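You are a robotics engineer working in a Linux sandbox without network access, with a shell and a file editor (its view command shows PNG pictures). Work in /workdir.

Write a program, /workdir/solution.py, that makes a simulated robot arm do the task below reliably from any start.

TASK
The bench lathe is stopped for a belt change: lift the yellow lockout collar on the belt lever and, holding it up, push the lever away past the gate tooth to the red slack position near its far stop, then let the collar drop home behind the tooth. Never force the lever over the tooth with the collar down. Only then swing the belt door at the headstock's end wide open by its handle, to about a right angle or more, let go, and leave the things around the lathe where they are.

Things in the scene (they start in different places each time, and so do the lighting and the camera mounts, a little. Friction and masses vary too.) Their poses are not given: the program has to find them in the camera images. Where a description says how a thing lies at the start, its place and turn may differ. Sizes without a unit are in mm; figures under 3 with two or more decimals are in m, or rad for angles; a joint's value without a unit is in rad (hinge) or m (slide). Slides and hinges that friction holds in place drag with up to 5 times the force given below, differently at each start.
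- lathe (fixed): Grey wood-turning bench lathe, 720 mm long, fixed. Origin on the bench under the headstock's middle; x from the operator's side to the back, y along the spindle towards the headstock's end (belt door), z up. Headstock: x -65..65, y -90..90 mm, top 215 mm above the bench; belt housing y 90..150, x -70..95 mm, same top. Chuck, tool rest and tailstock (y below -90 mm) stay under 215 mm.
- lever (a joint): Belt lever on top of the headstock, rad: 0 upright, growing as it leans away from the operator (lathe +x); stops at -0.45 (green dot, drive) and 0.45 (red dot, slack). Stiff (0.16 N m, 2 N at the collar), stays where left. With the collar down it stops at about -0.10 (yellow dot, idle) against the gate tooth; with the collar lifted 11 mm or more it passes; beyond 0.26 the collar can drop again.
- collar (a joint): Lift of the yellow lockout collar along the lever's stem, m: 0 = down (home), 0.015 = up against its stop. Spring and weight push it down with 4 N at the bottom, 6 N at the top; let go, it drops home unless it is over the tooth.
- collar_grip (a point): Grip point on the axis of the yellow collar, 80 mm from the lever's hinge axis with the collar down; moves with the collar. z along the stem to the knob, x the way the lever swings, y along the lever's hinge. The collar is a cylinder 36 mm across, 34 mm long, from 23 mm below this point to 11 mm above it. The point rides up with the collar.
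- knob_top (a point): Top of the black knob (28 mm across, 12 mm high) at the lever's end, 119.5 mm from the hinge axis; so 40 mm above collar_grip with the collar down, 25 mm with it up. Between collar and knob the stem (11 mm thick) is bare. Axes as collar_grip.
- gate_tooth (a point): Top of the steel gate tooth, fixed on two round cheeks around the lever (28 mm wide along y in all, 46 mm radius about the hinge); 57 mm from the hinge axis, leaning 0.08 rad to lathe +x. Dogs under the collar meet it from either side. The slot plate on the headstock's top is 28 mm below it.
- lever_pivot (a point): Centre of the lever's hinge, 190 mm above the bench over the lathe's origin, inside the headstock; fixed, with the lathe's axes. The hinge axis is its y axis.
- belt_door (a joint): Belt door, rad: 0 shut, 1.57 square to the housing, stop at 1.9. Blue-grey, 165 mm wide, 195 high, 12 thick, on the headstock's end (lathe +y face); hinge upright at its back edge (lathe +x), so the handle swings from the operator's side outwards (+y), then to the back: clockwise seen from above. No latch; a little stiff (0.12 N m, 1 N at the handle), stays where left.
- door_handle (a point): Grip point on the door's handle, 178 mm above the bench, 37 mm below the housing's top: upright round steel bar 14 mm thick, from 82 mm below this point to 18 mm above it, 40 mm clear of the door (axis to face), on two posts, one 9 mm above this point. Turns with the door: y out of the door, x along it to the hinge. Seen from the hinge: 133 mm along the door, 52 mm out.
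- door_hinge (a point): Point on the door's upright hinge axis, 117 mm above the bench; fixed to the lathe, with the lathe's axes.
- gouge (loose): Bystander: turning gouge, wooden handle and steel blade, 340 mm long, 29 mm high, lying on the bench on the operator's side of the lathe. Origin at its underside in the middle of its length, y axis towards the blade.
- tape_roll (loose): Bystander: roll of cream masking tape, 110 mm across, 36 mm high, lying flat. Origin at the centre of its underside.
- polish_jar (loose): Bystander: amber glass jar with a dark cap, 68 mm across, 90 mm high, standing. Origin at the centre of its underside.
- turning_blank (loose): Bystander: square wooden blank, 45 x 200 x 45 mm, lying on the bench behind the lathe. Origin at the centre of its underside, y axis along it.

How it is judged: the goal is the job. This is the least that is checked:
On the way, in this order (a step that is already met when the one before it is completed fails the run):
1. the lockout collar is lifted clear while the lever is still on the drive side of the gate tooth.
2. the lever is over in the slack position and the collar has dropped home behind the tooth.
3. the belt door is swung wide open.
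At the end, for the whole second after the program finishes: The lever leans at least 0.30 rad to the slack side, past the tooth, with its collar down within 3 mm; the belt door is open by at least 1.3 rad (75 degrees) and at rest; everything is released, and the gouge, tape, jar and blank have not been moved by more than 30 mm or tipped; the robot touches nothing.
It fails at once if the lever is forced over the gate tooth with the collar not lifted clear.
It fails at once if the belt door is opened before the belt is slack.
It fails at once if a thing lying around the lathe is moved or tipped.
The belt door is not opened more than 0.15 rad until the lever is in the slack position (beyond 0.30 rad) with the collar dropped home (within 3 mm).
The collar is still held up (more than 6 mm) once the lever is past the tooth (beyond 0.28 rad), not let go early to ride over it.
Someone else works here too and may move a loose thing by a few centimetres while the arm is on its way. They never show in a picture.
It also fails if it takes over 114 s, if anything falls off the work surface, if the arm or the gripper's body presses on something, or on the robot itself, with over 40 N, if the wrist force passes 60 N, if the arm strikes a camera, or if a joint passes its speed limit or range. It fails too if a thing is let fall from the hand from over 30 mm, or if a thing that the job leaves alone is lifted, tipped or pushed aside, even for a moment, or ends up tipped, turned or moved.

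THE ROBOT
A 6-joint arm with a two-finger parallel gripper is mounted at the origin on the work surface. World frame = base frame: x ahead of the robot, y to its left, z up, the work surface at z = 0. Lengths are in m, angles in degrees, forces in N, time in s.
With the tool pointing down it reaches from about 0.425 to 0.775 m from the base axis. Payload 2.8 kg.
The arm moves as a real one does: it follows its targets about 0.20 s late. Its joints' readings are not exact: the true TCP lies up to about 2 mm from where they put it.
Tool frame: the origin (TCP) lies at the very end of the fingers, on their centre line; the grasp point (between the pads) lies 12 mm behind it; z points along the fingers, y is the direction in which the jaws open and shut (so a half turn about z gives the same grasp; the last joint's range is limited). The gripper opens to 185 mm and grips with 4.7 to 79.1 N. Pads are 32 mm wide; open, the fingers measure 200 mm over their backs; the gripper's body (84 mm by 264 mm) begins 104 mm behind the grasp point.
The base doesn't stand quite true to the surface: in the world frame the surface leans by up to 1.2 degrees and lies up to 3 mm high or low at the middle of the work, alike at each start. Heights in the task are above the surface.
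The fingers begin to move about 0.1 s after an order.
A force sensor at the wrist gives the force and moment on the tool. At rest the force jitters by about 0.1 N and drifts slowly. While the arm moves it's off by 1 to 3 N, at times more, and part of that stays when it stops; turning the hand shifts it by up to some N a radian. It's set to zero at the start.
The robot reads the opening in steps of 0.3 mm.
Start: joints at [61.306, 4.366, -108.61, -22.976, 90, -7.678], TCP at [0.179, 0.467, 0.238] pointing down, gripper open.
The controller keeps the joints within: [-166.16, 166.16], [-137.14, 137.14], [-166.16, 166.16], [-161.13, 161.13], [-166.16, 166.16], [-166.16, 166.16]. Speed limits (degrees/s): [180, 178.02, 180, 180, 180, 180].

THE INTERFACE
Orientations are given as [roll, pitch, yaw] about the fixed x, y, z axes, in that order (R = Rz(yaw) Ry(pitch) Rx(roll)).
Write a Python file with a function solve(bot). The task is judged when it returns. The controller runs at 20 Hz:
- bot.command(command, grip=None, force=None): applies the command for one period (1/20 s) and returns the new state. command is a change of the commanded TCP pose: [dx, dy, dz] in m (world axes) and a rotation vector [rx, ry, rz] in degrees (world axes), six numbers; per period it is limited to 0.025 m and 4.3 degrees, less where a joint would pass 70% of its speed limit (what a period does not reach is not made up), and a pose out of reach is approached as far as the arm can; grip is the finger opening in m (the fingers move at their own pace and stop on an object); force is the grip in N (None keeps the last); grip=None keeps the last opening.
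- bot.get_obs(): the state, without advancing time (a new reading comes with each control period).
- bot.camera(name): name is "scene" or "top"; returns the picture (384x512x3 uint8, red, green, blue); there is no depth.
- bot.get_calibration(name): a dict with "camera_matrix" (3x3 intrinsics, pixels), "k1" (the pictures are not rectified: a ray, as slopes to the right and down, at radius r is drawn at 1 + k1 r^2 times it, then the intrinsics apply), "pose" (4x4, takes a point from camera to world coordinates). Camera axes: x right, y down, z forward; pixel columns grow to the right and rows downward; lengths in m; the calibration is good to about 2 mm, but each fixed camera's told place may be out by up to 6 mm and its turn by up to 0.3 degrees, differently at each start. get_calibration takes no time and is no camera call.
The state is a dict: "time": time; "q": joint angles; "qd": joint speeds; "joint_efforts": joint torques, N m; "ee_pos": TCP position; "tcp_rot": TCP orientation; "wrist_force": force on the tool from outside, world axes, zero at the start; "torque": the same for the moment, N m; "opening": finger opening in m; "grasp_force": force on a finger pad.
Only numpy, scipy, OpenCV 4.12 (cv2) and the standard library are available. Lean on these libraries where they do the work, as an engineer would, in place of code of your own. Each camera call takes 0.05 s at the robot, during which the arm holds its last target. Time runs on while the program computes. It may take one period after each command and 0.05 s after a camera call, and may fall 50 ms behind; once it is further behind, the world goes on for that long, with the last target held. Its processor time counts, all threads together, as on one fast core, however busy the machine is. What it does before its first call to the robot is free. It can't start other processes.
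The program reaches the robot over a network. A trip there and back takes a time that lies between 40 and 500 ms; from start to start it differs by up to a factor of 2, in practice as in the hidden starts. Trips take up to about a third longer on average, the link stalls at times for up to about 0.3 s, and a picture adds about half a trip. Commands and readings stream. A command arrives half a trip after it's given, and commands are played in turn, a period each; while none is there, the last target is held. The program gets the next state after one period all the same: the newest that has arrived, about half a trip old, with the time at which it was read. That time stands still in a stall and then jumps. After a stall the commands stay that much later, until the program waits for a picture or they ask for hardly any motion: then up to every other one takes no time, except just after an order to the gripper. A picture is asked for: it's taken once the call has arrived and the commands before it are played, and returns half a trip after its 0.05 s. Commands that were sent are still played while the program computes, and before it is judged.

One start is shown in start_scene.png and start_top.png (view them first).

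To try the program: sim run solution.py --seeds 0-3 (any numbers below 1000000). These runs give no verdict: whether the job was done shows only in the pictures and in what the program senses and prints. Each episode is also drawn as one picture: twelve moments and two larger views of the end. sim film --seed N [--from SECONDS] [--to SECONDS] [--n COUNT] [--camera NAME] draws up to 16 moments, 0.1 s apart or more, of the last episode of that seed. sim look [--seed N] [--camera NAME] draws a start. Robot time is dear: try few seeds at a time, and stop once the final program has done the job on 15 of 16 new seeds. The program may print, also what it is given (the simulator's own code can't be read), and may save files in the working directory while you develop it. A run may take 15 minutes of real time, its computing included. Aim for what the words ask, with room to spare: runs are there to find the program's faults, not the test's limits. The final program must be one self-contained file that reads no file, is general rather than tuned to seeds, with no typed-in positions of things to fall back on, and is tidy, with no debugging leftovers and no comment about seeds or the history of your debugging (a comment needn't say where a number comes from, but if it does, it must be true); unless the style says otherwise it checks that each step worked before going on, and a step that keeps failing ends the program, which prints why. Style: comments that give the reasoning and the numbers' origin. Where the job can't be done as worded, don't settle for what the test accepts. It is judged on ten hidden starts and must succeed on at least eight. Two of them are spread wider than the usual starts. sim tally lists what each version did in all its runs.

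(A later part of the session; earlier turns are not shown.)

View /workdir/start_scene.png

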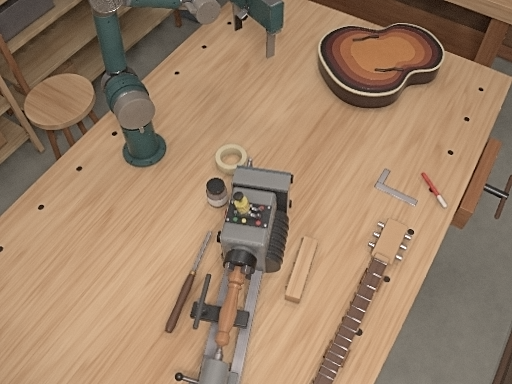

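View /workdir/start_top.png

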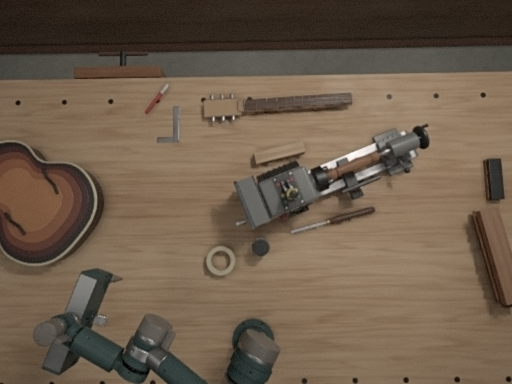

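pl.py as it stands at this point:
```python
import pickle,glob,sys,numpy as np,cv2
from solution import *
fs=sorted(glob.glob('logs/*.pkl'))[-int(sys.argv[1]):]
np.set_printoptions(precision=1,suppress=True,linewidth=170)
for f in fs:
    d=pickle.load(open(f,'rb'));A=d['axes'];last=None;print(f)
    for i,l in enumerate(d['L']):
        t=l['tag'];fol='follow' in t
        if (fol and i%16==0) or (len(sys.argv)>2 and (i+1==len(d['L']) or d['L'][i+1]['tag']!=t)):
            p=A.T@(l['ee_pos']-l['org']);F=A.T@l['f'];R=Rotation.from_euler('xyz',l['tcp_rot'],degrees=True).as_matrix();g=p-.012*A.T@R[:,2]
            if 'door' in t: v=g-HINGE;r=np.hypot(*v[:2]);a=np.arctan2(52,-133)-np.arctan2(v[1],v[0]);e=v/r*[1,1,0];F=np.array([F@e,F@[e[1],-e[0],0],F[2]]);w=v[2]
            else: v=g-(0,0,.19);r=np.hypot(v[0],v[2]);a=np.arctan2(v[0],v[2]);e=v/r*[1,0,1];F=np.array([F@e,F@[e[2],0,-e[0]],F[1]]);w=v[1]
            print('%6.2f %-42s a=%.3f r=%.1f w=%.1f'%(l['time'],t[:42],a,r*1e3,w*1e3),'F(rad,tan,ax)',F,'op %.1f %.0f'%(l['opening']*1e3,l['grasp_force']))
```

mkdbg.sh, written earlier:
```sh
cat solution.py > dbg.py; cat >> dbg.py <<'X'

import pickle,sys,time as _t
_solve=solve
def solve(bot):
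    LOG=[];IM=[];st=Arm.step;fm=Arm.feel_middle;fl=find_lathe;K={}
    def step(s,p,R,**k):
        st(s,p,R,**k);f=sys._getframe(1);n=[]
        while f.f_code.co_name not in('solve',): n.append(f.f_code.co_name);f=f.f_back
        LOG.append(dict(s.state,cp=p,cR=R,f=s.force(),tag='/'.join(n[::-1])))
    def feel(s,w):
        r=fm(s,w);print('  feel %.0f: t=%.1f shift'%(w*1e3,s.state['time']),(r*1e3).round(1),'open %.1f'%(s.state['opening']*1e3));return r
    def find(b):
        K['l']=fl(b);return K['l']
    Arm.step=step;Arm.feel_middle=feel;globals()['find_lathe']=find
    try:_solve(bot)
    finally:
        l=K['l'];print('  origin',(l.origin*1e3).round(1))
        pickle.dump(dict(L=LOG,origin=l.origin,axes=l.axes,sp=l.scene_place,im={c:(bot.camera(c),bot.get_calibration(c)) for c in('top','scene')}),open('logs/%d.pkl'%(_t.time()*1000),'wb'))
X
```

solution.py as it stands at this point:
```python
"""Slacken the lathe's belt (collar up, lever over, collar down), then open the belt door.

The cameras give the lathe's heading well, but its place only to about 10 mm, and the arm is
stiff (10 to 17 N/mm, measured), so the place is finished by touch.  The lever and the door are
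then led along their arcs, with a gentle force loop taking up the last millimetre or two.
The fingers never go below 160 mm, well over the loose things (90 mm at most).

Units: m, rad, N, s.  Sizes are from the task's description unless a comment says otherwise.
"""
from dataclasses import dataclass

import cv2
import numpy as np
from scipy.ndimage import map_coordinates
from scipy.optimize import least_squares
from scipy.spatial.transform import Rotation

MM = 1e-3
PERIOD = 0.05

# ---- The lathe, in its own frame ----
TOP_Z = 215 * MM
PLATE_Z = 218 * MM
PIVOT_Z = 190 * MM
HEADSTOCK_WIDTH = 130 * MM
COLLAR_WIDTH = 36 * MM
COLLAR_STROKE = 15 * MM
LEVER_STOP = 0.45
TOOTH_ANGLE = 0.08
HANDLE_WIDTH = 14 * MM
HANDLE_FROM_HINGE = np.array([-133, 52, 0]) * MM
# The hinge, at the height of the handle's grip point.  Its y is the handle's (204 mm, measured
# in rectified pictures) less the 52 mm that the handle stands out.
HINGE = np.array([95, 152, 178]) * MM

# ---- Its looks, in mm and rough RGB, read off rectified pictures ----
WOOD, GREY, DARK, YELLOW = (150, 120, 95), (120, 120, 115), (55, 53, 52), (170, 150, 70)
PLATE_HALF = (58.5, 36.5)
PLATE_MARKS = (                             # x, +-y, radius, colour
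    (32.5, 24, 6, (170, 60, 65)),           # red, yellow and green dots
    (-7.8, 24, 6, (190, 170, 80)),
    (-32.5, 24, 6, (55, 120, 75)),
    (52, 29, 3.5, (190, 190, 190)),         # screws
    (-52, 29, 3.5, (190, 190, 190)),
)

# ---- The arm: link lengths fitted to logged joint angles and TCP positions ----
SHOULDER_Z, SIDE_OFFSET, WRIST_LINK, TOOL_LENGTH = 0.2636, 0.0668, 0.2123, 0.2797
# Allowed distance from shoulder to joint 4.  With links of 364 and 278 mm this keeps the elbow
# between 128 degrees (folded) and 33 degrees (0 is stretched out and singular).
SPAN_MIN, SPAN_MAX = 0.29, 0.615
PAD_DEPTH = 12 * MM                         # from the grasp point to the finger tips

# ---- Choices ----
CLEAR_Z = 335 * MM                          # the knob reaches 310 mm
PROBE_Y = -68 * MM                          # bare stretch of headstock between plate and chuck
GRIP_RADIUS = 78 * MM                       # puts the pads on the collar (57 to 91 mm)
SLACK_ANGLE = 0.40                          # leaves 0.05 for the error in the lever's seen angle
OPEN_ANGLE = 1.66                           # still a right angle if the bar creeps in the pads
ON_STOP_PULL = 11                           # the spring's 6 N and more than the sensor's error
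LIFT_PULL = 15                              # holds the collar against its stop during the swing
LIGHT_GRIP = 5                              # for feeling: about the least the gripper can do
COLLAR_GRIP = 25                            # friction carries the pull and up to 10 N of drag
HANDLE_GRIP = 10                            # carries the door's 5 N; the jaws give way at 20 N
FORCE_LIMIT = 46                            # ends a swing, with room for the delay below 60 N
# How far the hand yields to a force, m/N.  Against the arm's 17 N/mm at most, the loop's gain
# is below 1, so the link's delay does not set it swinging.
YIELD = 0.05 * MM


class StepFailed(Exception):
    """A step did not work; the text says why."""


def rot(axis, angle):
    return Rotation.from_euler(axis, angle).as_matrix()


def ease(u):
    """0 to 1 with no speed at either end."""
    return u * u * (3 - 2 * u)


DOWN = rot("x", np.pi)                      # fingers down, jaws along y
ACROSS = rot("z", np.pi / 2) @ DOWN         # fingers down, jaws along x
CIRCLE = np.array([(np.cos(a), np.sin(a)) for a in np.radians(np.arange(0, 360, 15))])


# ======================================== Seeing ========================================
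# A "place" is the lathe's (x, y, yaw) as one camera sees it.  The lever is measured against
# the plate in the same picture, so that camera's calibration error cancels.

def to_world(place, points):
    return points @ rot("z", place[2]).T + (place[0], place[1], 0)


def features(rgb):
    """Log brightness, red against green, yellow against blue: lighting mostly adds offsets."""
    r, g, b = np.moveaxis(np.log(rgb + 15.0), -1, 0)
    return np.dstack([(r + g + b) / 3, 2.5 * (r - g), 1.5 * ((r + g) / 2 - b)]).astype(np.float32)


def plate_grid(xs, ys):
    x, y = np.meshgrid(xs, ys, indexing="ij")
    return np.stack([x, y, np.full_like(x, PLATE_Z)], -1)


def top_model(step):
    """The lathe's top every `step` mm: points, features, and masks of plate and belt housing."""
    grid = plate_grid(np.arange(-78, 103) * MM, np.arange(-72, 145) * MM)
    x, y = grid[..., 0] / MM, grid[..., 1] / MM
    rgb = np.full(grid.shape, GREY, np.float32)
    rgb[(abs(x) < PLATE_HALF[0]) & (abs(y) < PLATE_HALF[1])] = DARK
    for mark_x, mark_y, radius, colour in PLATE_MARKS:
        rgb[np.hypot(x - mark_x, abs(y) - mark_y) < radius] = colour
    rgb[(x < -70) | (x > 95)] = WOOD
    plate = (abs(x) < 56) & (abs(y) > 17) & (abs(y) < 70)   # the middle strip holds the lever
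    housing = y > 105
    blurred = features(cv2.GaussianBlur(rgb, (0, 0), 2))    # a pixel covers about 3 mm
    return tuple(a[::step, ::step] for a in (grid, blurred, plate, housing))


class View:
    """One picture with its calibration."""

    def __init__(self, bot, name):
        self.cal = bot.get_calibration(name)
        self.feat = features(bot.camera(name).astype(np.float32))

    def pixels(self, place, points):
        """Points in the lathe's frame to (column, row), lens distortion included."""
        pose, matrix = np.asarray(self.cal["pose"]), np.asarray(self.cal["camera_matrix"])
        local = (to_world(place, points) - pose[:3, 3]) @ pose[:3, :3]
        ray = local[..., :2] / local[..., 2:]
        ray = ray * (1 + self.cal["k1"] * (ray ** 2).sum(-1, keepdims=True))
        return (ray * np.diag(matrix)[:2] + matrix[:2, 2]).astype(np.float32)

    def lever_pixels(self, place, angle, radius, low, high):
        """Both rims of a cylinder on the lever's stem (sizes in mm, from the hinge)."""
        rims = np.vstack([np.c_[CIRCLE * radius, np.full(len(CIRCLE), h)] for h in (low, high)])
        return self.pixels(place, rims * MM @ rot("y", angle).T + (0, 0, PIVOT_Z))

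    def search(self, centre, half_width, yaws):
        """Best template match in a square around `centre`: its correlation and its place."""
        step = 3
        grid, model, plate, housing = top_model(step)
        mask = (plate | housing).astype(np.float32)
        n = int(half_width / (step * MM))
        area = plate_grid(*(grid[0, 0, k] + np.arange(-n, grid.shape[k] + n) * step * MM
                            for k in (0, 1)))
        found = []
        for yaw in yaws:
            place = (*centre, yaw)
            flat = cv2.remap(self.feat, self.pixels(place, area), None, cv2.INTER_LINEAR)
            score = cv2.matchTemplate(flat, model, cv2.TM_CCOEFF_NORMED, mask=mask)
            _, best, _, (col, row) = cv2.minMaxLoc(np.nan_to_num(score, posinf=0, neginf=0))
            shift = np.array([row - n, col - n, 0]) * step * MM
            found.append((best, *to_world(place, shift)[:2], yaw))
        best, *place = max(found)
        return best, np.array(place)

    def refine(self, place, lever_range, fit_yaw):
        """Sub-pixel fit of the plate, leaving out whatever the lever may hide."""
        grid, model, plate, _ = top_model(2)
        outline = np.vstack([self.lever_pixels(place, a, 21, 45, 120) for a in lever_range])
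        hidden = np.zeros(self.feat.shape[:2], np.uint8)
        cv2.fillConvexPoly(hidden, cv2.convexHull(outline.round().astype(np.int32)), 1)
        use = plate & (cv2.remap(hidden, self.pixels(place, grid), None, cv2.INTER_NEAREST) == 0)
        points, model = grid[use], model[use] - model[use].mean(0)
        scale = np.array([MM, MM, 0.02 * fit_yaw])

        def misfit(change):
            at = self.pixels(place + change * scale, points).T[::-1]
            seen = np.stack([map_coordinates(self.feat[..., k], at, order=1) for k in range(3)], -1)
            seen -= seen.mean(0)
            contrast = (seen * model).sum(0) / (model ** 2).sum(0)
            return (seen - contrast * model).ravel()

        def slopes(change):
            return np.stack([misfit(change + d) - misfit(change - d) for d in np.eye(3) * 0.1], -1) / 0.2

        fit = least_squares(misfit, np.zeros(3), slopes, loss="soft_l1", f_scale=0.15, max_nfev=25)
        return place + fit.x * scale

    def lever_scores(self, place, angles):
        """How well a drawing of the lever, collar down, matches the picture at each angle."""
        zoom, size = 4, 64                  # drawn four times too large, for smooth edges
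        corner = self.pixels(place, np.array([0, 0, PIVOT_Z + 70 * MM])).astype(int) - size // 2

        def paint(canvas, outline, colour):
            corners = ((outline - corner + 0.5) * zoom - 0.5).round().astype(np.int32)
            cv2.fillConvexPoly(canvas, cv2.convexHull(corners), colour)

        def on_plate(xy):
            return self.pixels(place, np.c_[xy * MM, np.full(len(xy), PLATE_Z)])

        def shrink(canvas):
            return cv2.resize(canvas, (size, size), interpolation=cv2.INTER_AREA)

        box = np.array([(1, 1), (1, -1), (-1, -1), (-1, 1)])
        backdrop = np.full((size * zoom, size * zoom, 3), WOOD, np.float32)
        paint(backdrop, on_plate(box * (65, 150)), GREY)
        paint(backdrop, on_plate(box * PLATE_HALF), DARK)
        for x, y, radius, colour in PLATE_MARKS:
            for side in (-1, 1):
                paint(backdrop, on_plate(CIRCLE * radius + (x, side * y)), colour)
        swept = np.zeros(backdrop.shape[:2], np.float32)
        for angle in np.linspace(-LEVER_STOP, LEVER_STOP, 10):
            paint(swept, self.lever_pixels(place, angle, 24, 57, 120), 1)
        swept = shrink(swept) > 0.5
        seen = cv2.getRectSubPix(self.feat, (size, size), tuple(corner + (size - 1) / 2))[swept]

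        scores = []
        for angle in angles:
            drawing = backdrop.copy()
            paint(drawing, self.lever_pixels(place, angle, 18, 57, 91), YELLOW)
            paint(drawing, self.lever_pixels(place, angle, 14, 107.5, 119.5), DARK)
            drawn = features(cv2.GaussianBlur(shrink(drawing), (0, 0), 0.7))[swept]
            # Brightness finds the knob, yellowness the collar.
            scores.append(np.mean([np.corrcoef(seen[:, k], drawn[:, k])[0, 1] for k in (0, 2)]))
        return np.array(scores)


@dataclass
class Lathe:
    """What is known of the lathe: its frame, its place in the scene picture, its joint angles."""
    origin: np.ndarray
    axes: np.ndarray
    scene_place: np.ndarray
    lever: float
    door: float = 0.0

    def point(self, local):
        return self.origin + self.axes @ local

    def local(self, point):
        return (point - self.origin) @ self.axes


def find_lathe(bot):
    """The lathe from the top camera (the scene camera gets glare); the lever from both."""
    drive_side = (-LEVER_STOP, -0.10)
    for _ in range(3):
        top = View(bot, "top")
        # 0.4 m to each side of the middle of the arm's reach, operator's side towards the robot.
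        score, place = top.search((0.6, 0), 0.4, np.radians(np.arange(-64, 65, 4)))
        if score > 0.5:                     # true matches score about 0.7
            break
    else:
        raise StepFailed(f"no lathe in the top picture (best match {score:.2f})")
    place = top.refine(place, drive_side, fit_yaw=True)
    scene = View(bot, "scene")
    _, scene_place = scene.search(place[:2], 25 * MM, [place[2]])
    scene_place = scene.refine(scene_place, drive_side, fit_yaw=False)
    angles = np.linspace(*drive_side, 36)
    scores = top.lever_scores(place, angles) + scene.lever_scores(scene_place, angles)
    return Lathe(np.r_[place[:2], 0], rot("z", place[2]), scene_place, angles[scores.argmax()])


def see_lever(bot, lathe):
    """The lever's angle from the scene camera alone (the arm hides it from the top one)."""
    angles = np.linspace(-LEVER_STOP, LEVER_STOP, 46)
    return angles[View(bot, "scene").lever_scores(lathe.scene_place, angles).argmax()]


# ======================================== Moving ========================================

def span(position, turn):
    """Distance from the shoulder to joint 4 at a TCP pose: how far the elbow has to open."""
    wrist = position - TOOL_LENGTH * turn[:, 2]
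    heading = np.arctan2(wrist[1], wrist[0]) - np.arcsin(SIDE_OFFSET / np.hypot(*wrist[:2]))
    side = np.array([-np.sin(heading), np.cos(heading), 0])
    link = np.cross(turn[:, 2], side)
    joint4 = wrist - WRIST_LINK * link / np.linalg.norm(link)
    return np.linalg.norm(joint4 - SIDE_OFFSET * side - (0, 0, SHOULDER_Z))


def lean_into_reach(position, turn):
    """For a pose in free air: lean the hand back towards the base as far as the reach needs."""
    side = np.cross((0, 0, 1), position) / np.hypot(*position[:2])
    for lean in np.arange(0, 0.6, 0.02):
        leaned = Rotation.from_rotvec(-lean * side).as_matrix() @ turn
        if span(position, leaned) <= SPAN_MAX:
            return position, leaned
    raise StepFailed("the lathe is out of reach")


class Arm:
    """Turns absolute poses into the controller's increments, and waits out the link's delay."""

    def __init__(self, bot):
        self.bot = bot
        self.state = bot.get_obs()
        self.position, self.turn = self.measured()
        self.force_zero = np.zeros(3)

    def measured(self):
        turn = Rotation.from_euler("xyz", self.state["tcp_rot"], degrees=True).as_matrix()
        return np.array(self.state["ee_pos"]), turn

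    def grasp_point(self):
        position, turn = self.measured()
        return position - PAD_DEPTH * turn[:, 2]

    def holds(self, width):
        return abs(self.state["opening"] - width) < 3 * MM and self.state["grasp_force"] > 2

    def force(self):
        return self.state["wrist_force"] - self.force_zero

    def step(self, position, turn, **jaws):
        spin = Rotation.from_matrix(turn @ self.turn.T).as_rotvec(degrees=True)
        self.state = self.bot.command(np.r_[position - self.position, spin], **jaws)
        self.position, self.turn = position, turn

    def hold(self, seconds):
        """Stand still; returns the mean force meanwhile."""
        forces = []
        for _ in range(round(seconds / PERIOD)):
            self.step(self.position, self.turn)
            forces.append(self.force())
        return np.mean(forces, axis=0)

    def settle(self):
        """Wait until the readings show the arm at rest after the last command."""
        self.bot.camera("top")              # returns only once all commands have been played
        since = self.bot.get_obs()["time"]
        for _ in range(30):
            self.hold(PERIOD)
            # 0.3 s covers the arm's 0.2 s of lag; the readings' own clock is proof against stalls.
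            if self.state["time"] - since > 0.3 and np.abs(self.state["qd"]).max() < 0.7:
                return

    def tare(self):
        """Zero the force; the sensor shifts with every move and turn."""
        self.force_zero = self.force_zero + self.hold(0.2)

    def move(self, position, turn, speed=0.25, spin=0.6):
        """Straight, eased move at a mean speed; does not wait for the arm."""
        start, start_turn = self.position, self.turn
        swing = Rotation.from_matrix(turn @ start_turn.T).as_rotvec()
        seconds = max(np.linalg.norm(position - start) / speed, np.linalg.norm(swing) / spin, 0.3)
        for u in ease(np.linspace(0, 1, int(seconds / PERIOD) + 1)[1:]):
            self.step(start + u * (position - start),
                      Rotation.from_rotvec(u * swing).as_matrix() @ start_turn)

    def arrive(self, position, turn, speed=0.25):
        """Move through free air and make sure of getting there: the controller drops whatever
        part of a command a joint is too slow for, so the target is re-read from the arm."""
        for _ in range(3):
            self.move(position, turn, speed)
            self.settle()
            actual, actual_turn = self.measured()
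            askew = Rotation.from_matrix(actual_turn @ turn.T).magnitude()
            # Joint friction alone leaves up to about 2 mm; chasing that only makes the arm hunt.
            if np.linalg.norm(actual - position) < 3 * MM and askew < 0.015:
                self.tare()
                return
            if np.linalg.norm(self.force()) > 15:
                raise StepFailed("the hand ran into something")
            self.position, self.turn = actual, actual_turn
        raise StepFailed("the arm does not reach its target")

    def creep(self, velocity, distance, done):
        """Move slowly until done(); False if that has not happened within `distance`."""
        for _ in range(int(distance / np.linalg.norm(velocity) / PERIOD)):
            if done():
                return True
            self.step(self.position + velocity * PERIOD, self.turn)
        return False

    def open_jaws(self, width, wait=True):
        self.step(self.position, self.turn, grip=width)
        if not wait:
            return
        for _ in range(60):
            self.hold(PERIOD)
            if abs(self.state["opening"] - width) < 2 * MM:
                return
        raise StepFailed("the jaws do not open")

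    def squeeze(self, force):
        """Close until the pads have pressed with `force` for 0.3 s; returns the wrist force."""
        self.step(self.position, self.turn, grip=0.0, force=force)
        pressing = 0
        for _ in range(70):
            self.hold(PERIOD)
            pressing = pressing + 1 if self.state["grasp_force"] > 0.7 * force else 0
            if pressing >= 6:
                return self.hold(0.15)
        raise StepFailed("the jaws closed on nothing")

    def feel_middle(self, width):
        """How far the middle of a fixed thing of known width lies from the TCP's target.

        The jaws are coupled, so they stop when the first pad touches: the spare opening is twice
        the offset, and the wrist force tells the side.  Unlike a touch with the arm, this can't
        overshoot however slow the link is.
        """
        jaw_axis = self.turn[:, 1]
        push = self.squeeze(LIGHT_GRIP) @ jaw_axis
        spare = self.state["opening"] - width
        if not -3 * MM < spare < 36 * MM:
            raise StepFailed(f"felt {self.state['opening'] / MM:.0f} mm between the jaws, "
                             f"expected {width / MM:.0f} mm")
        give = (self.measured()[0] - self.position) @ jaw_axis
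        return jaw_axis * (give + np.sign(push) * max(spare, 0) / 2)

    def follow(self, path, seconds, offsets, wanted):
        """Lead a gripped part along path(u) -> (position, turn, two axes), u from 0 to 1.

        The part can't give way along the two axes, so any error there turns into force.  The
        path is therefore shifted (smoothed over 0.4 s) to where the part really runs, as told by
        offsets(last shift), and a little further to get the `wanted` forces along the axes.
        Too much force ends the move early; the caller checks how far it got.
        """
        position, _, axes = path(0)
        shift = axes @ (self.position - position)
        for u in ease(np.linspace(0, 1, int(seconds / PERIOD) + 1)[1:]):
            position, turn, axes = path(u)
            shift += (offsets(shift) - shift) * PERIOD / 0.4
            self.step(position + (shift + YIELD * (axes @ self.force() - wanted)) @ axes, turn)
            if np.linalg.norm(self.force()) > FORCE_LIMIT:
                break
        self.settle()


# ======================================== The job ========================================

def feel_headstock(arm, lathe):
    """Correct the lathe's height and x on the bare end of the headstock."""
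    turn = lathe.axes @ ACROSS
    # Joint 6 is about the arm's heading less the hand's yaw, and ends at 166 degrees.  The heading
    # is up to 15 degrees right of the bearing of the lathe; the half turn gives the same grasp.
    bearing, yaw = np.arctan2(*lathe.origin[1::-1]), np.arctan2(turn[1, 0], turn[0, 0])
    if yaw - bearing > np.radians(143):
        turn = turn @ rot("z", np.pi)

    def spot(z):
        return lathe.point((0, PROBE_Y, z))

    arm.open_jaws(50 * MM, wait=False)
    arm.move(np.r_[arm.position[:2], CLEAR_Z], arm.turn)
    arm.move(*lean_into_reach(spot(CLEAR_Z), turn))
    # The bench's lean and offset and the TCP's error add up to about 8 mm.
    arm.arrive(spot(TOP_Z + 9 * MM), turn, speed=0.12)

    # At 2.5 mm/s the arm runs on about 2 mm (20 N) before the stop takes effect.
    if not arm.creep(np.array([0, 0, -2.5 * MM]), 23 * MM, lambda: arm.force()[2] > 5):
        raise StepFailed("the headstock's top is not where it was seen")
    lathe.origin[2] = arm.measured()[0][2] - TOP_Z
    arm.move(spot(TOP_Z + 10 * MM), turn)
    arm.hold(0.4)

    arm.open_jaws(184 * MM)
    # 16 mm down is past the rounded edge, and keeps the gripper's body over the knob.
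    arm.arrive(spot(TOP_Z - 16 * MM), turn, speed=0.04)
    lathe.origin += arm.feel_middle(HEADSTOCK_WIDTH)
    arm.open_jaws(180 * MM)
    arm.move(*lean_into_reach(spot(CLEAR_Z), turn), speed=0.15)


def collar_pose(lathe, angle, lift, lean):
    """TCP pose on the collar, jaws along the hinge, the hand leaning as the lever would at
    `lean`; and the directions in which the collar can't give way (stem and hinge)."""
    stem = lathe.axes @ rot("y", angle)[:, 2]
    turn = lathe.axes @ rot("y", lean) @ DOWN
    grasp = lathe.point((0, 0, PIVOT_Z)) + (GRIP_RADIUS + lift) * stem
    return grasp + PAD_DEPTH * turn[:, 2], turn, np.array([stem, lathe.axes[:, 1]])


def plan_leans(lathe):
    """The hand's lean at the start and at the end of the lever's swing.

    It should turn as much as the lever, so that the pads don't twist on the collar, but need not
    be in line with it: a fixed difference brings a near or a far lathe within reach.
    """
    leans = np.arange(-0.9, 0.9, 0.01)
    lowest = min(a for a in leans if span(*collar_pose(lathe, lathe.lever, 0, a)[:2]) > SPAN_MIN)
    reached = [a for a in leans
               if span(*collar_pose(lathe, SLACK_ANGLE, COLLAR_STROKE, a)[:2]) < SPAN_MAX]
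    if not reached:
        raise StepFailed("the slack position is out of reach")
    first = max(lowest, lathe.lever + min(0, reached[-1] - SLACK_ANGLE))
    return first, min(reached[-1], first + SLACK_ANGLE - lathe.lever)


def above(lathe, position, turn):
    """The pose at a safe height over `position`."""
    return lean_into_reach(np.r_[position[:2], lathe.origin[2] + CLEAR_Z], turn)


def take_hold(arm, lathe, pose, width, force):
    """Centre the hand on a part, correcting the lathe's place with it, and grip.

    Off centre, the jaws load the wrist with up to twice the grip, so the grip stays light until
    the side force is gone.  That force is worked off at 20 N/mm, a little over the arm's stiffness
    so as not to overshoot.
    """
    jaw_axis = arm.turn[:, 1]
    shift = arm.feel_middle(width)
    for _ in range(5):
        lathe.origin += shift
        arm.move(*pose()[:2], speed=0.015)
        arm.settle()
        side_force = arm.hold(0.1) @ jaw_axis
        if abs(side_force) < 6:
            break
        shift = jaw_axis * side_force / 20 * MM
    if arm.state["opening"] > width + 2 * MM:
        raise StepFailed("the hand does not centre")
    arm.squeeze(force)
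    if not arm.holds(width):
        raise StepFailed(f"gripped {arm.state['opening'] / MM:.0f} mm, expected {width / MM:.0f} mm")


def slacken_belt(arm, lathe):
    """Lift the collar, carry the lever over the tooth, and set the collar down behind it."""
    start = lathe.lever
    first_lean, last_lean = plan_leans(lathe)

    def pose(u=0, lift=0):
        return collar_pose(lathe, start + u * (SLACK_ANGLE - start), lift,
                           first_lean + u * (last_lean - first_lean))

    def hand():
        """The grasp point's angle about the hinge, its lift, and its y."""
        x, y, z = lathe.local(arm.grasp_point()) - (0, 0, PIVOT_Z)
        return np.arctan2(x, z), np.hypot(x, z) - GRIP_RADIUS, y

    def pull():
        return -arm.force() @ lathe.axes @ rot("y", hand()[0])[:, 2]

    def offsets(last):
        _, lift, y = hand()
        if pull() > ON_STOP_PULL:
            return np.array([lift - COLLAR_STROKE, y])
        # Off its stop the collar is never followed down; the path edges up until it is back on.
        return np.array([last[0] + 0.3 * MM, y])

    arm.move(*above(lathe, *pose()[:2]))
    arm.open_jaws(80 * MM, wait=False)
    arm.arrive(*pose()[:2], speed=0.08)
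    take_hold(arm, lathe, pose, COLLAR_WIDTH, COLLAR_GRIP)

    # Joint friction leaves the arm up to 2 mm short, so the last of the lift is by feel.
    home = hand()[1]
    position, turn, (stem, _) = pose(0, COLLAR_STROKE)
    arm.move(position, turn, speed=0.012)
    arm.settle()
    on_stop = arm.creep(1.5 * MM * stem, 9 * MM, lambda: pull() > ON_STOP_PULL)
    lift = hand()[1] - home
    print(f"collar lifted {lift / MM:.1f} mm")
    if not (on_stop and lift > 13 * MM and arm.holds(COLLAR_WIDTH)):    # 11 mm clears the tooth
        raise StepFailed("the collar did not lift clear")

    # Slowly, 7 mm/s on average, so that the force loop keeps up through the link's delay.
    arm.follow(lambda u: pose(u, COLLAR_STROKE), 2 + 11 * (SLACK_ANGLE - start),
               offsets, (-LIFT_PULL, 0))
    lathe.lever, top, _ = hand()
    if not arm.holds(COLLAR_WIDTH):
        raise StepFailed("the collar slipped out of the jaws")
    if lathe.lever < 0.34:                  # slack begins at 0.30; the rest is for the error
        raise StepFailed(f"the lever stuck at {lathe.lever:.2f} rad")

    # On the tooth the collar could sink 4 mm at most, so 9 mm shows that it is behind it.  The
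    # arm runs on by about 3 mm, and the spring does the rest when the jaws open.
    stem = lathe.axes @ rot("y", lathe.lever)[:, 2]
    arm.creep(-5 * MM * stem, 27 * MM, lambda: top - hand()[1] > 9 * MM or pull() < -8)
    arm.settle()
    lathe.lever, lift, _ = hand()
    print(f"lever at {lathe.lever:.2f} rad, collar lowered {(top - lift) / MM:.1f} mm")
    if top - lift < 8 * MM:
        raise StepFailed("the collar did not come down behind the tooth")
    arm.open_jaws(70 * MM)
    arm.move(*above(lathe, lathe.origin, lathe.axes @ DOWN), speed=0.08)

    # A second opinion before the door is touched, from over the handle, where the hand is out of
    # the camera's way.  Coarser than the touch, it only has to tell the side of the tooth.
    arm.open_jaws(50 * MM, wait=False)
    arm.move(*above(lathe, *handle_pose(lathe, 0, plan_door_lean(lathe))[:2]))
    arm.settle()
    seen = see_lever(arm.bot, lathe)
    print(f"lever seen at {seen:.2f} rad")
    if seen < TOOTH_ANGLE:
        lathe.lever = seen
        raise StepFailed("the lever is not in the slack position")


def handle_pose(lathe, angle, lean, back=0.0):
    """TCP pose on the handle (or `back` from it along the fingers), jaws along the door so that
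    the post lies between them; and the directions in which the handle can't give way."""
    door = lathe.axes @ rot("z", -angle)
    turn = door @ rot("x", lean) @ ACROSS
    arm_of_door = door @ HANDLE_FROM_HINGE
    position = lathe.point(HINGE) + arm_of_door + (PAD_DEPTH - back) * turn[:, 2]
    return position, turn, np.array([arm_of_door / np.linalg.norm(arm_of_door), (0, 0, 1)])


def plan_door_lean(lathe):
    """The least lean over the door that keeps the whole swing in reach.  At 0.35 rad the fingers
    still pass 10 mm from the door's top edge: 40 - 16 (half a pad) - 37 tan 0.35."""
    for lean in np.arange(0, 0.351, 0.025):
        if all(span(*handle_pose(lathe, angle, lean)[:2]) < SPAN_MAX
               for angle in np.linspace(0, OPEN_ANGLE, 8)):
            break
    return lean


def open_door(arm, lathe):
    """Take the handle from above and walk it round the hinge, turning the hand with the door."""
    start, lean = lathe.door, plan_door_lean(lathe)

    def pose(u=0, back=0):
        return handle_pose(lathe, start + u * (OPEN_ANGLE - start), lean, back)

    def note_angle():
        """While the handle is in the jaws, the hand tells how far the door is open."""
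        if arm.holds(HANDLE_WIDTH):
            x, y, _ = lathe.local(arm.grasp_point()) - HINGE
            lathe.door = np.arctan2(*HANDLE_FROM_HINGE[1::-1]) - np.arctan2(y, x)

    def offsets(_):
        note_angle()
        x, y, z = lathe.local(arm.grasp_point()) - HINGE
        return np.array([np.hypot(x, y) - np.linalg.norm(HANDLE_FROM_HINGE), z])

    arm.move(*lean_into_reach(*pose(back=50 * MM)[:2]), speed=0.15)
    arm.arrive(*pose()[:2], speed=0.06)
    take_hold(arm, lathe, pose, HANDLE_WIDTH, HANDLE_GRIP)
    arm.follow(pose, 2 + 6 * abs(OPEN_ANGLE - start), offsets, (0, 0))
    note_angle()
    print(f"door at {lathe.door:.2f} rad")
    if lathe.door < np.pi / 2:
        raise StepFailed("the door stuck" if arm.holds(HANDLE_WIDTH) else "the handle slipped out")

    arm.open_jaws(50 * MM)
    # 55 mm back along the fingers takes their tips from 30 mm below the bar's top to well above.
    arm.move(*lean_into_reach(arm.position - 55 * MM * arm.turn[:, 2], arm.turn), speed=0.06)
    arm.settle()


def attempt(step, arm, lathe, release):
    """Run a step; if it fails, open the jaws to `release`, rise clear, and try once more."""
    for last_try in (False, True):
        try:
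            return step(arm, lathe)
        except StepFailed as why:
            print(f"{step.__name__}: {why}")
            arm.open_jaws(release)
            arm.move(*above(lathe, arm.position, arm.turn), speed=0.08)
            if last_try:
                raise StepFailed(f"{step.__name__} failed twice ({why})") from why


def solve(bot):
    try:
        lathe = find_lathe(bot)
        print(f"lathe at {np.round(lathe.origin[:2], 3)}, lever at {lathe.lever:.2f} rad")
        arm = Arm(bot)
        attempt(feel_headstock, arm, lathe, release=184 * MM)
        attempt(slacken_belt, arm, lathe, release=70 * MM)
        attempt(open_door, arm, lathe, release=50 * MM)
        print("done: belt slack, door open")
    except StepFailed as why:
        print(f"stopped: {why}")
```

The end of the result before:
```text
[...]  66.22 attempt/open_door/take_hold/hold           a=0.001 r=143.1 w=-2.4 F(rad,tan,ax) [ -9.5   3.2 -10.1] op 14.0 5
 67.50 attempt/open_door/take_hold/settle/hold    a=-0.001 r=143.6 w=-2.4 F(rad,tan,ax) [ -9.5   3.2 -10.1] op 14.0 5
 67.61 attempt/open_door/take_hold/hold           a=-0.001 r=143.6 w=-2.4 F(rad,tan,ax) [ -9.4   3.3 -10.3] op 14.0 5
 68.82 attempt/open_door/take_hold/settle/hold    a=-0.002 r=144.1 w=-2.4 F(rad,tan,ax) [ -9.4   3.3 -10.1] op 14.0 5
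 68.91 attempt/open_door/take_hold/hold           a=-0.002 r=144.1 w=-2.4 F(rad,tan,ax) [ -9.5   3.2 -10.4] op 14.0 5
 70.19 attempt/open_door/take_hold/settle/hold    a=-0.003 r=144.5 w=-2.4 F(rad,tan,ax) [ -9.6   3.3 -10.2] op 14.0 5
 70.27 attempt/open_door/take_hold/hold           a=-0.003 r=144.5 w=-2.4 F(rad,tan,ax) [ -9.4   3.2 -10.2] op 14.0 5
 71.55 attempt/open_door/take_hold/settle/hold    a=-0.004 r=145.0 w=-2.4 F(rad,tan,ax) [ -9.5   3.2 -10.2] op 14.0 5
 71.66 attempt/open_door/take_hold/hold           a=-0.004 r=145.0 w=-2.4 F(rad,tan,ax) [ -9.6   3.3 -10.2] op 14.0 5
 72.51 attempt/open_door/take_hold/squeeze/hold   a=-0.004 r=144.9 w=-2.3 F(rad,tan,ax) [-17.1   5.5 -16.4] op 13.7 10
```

```bash
cd /workdir; python3 - <<'E'
s=open('solution.py').read()
a=s.index("def take_hold");b=s.index("    if not arm.holds(width):",a)
s=s[:a]+'''def take_hold(arm, lathe, pose, width, force):
    """Centre the hand on a part, correcting the lathe's place with it, and grip."""
    for _ in range(3):
        lathe.origin += arm.feel_middle(width)
        arm.open_jaws(arm.state["opening"] + 10 * MM)
        # Joint friction spoils a very short move, so back off and come in afresh.
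        position, turn, _ = pose()
        arm.move(position - 15 * MM * turn[:, 2], turn, speed=0.04)
        arm.arrive(position, turn, speed=0.03)
        # Off centre, the jaws load the wrist with up to twice the grip: try 10 N first, and go
        # on only if the side force stays short of that 20 N.
        if abs(arm.squeeze(10) @ turn[:, 1]) < 17:
            break
        arm.open_jaws(width + 14 * MM)
    else:
        raise StepFailed("the hand does not centre")
    arm.squeeze(force)
'''+s[b:]
open('solution.py','w').write(s)
E
sh mkdbg.sh; sim run dbg.py --seeds 115,14,8 | grep -v drawn;  python3 pl.py 3 v | grep "take_hold/squeeze/hold\|slacken_belt/\(follow\|creep\|settle\)\|logs"
```

```text
seed 115: ran (79.59 s, 1.52 s of it while the program computed)
  peaks (forces smoothed over 0.04 s; joint_speed as a share of its limit): {'wrist_N': 28.17, 'joint_speed': 0.39}
  printed:
    lathe at [ 0.56  -0.234], lever at -0.36 rad
      feel 130: t=19.1 shift [3.7 1.  0. ] open 134.8
      feel 36: t=26.4 shift [ 0.3 -1.3  0. ] open 36.8
    collar lifted 15.2 mm
    lever at 0.40 rad, collar lowered 11.2 mm
    lever seen at 0.43 rad
      feel 14: t=58.4 shift [-2.8 -0.8 -0. ] open 19.3
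    door at 1.66 rad
    done: belt slack, door open
      origin [ 561.3 -235.1   -5.5]
seed 14: ran (85.17 s, 1.54 s of it while the program computed)
  peaks (forces smoothed over 0.04 s; joint_speed as a share of its limit): {'wrist_N': 26.32, 'joint_speed': 0.35}
  printed:
    lathe at [ 0.619 -0.041], lever at -0.20 rad
      feel 130: t=18.7 shift [-0.2 -0.  -0. ] open 130.4
      feel 36: t=26.5 shift [ 1.5 -8.4  0. ] open 50.2
    collar lifted 15.2 mm
    lever at 0.43 rad, collar lowered 11.9 mm
    lever seen at 0.45 rad
      feel 14: t=62.5 shift [-4.  -0.7 -0. ] open 21.8
    door at 1.66 rad
    done: belt slack, door open
      origin [616.6 -49.9  -2.5]
seed 8: ran (84.93 s, 1.54 s of it while the program computed)
  peaks (forces smoothed over 0.04 s; joint_speed as a share of its limit): {'wrist_N': 29.62, 'joint_speed': 0.4}
  printed:
    lathe at [ 0.449 -0.165], lever at -0.43 rad
      feel 130: t=19.2 shift [ 2.7 -0.6  0. ] open 134.5
      feel 36: t=27.1 shift [ 0.2  0.9 -0. ] open 36.2
    collar lifted 15.2 mm
    lever at 0.42 rad, collar lowered 12.0 mm
    lever seen at 0.45 rad
      feel 14: t=62.4 shift [-2.8  0.7 -0. ] open 18.7
    door at 1.65 rad
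    done: belt slack, door open
      origin [ 449.4 -163.9   -4.2]
3 run
logs/1799224890490.pkl
 32.34 attempt/slacken_belt/settle/hold           a=-0.363 r=90.8 w=-0.1 F(rad,tan,ax) [ -6.4   8.3 -19.2] op 35.6 25
 35.04 attempt/slacken_belt/creep                 a=-0.369 r=93.5 w=-0.1 F(rad,tan,ax) [-11.    8.6 -21.9] op 35.6 25
 35.74 attempt/slacken_belt/follow                a=-0.374 r=93.7 w=-0.1 F(rad,tan,ax) [-16.5   6.4 -19.5] op 35.6 25
 36.53 attempt/slacken_belt/follow                a=-0.372 r=93.0 w=-0.3 F(rad,tan,ax) [-5.9 -1.2 -7.6] op 35.6 25
 37.33 attempt/slacken_belt/follow                a=-0.348 r=92.5 w=-0.4 F(rad,tan,ax) [-5.7 -6.  -5.3] op 35.6 25
 38.13 attempt/slacken_belt/follow                a=-0.288 r=92.7 w=-0.4 F(rad,tan,ax) [-6.  -5.9 -5.1] op 35.6 25
 38.93 attempt/slacken_belt/follow                a=-0.213 r=92.9 w=-0.4 F(rad,tan,ax) [-5.8 -5.7 -4.7] op 35.6 25
 39.74 attempt/slacken_belt/follow                a=-0.127 r=93.2 w=-0.4 F(rad,tan,ax) [-5.7 -5.6 -3.7] op 35.6 25
 40.54 attempt/slacken_belt/follow                a=-0.037 r=93.2 w=-0.4 F(rad,tan,ax) [-7.  -5.4 -3.1] op 35.6 25
 41.34 attempt/slacken_belt/follow                a=0.053 r=93.0 w=-0.3 F(rad,tan,ax) [-8.6 -5.2 -2.9] op 35.6 25
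 42.13 attempt/slacken_belt/follow                a=0.140 r=93.0 w=-0.3 F(rad,tan,ax) [-10.6  -5.4  -2.5] op 35.6 25
 42.92 attempt/slacken_belt/follow                a=0.222 r=92.8 w=-0.2 F(rad,tan,ax) [-8.2 -5.8 -0.7] op 35.6 25
 43.74 attempt/slacken_belt/follow                a=0.293 r=91.4 w=-0.1 F(rad,tan,ax) [-4.8 -6.5  0.6] op 35.6 25
 44.52 attempt/slacken_belt/follow                a=0.344 r=92.2 w=-0.1 F(rad,tan,ax) [-4.9 -6.4  1. ] op 35.6 25
 45.33 attempt/slacken_belt/follow                a=0.374 r=92.6 w=-0.1 F(rad,tan,ax) [-6.4 -6.4  0.8] op 35.6 25
 45.38 attempt/slacken_belt/follow                a=0.375 r=92.5 w=-0.0 F(rad,tan,ax) [-6.7 -6.4  0.8] op 35.6 25
 46.15 attempt/slacken_belt/follow/settle/hold    a=0.380 r=92.6 w=-0.1 F(rad,tan,ax) [-7.4 -6.3  0.9] op 35.6 25
 48.50 attempt/slacken_belt/creep                 a=0.393 r=83.4 w=0.2 F(rad,tan,ax) [-3.2 -8.6 -3.5] op 35.6 25
 49.31 attempt/slacken_belt/settle/hold           a=0.396 r=81.3 w=0.3 F(rad,tan,ax) [-3.  -8.5 -4.6] op 35.6 25
 54.37 attempt/slacken_belt/settle/hold           a=-0.233 r=162.0 w=203.7 F(rad,tan,ax) [ 0.3  0.1 -2.3] op 49.9 0
 61.60 attempt/open_door/take_hold/squeeze/hold   a=0.000 r=142.9 w=0.2 F(rad,tan,ax) [ 9.4 -0.5 11. ] op 13.7 10
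 62.09 attempt/open_door/take_hold/squeeze/hold   a=0.000 r=142.9 w=0.2 F(rad,tan,ax) [ 9.4 -0.5 11. ] op 13.7 10
logs/1799224895189.pkl
 33.41 attempt/slacken_belt/settle/hold           a=-0.222 r=89.0 w=-0.1 F(rad,tan,ax) [ -6.    4.7 -13.3] op 35.6 25
 38.06 attempt/slacken_belt/creep                 a=-0.232 r=93.6 w=-0.1 F(rad,tan,ax) [-11.1   4.5 -14.7] op 35.6 25
 38.81 attempt/slacken_belt/follow                a=-0.238 r=93.6 w=-0.2 F(rad,tan,ax) [-13.3   4.5 -13. ] op 35.6 25
 39.61 attempt/slacken_belt/follow                a=-0.192 r=93.5 w=-0.4 F(rad,tan,ax) [-9.8 -4.5 -2.1] op 35.6 25
 40.41 attempt/slacken_belt/follow                a=-0.144 r=93.7 w=-0.3 F(rad,tan,ax) [-24.7  -5.   -4.1] op 35.6 25
 41.21 attempt/slacken_belt/follow                a=-0.073 r=93.6 w=-0.2 F(rad,tan,ax) [-24.   -5.2  -2.6] op 35.6 25
 42.02 attempt/slacken_belt/follow                a=0.003 r=93.5 w=-0.2 F(rad,tan,ax) [-23.7  -5.1  -1.6] op 35.6 25
 42.81 attempt/slacken_belt/follow                a=0.084 r=93.4 w=-0.1 F(rad,tan,ax) [-24.   -4.8  -1.7] op 35.6 25
 43.60 attempt/slacken_belt/follow                a=0.166 r=93.3 w=0.0 F(rad,tan,ax) [-23.9  -4.5  -1.4] op 35.6 25
 44.41 attempt/slacken_belt/follow                a=0.245 r=93.1 w=0.2 F(rad,tan,ax) [-24.8  -4.5  -1.2] op 35.6 25
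 45.21 attempt/slacken_belt/follow                a=0.313 r=93.1 w=0.2 F(rad,tan,ax) [-25.   -4.4  -0.9] op 35.6 25
 46.02 attempt/slacken_belt/follow                a=0.365 r=93.0 w=0.3 F(rad,tan,ax) [-25.5  -4.1  -0.8] op 35.6 25
 46.65 attempt/slacken_belt/follow                a=0.391 r=93.0 w=0.4 F(rad,tan,ax) [-26.   -3.9  -0.9] op 35.6 25
 47.48 attempt/slacken_belt/follow/settle/hold    a=0.400 r=93.0 w=0.4 F(rad,tan,ax) [-26.2  -3.8  -0.9] op 35.6 25
 47.68 attempt/slacken_belt/follow/settle/hold    a=0.400 r=93.0 w=0.4 F(rad,tan,ax) [-26.   -3.7  -1. ] op 35.6 25
 51.29 attempt/slacken_belt/creep                 a=0.423 r=83.8 w=0.7 F(rad,tan,ax) [-4.6 -5.3 -4.1] op 35.6 25
 52.33 attempt/slacken_belt/settle/hold           a=0.425 r=81.0 w=0.7 F(rad,tan,ax) [-4.3 -5.2 -5.2] op 35.6 25
 57.91 attempt/slacken_belt/settle/hold           a=-0.236 r=161.8 w=204.1 F(rad,tan,ax) [ 0.2 -0.  -0.5] op 49.9 0
 66.16 attempt/open_door/take_hold/squeeze/hold   a=0.002 r=143.0 w=0.2 F(rad,tan,ax) [ 9.2 -1.4  9.8] op 13.7 10
 66.67 attempt/open_door/take_hold/squeeze/hold   a=0.002 r=143.0 w=0.2 F(rad,tan,ax) [ 9.2 -1.4 10. ] op 13.7 10
logs/1799224898026.pkl
 33.58 attempt/slacken_belt/settle/hold           a=-0.446 r=91.0 w=-0.0 F(rad,tan,ax) [ -6.3   5.9 -13.2] op 35.9 25
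 36.27 attempt/slacken_belt/creep                 a=-0.455 r=93.5 w=0.0 F(rad,tan,ax) [-11.5   5.7 -14. ] op 35.9 25
 36.38 attempt/slacken_belt/follow                a=-0.457 r=93.5 w=-0.0 F(rad,tan,ax) [-12.4   5.8 -14.2] op 35.9 25
 37.17 attempt/slacken_belt/follow                a=-0.464 r=93.6 w=-0.1 F(rad,tan,ax) [-13.3   4.4 -11.3] op 35.9 25
 37.98 attempt/slacken_belt/follow                a=-0.424 r=93.5 w=-0.2 F(rad,tan,ax) [-12.3  -5.8  -4.4] op 35.6 25
 38.77 attempt/slacken_belt/follow                a=-0.376 r=93.4 w=-0.2 F(rad,tan,ax) [-13.8  -6.4  -4.2] op 35.6 25
 39.57 attempt/slacken_belt/follow                a=-0.310 r=93.4 w=-0.2 F(rad,tan,ax) [-20.   -7.1  -4.3] op 35.6 25
 40.38 attempt/slacken_belt/follow                a=-0.245 r=93.4 w=-0.2 F(rad,tan,ax) [-22.   -7.   -3.3] op 35.6 25
 41.17 attempt/slacken_belt/follow                a=-0.164 r=93.3 w=-0.1 F(rad,tan,ax) [-22.1  -6.8  -2.1] op 35.6 25
 41.97 attempt/slacken_belt/follow                a=-0.079 r=93.1 w=-0.0 F(rad,tan,ax) [-22.5  -6.3  -1.5] op 35.6 25
 42.78 attempt/slacken_belt/follow                a=0.012 r=93.0 w=0.0 F(rad,tan,ax) [-21.9  -6.5  -1.5] op 35.6 25
 43.58 attempt/slacken_belt/follow                a=0.101 r=92.8 w=0.1 F(rad,tan,ax) [-22.7  -6.2  -1. ] op 35.6 25
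 44.38 attempt/slacken_belt/follow                a=0.184 r=92.7 w=0.2 F(rad,tan,ax) [-22.9  -5.9  -0.7] op 35.6 25
 45.17 attempt/slacken_belt/follow                a=0.258 r=92.6 w=0.3 F(rad,tan,ax) [-22.8  -5.9  -1. ] op 35.6 25
 45.98 attempt/slacken_belt/follow                a=0.322 r=92.5 w=0.4 F(rad,tan,ax) [-23.3  -5.8  -1.1] op 35.6 25
 46.77 attempt/slacken_belt/follow                a=0.369 r=92.4 w=0.5 F(rad,tan,ax) [-23.7  -5.3  -0.9] op 35.6 25
 47.38 attempt/slacken_belt/follow                a=0.391 r=92.4 w=0.5 F(rad,tan,ax) [-24.3  -5.3  -0.9] op 35.6 25
 48.33 attempt/slacken_belt/follow/settle/hold    a=0.401 r=92.4 w=0.5 F(rad,tan,ax) [-24.3  -5.2  -1.1] op 35.6 25
 48.45 attempt/slacken_belt/follow/settle/hold    a=0.401 r=92.4 w=0.5 F(rad,tan,ax) [-24.3  -5.3  -1.1] op 35.6 25
 51.55 attempt/slacken_belt/creep                 a=0.422 r=83.2 w=0.7 F(rad,tan,ax) [-1.1 -6.2 -1.7] op 35.6 25
 52.52 attempt/slacken_belt/settle/hold           a=0.423 r=80.4 w=0.7 F(rad,tan,ax) [-0.6 -6.3 -2.1] op 35.6 25
 57.99 attempt/slacken_belt/settle/hold           a=-0.237 r=161.8 w=204.0 F(rad,tan,ax) [-0.1  3.4 -5.2] op 49.9 0
 66.08 attempt/open_door/take_hold/squeeze/hold   a=0.002 r=143.0 w=0.3 F(rad,tan,ax) [ 4.7 -0.1  4.5] op 13.7 10
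 66.58 attempt/open_door/take_hold/squeeze/hold   a=0.002 r=143.0 w=0.3 F(rad,tan,ax) [ 4.9 -0.1  4.5] op 13.7 10
```

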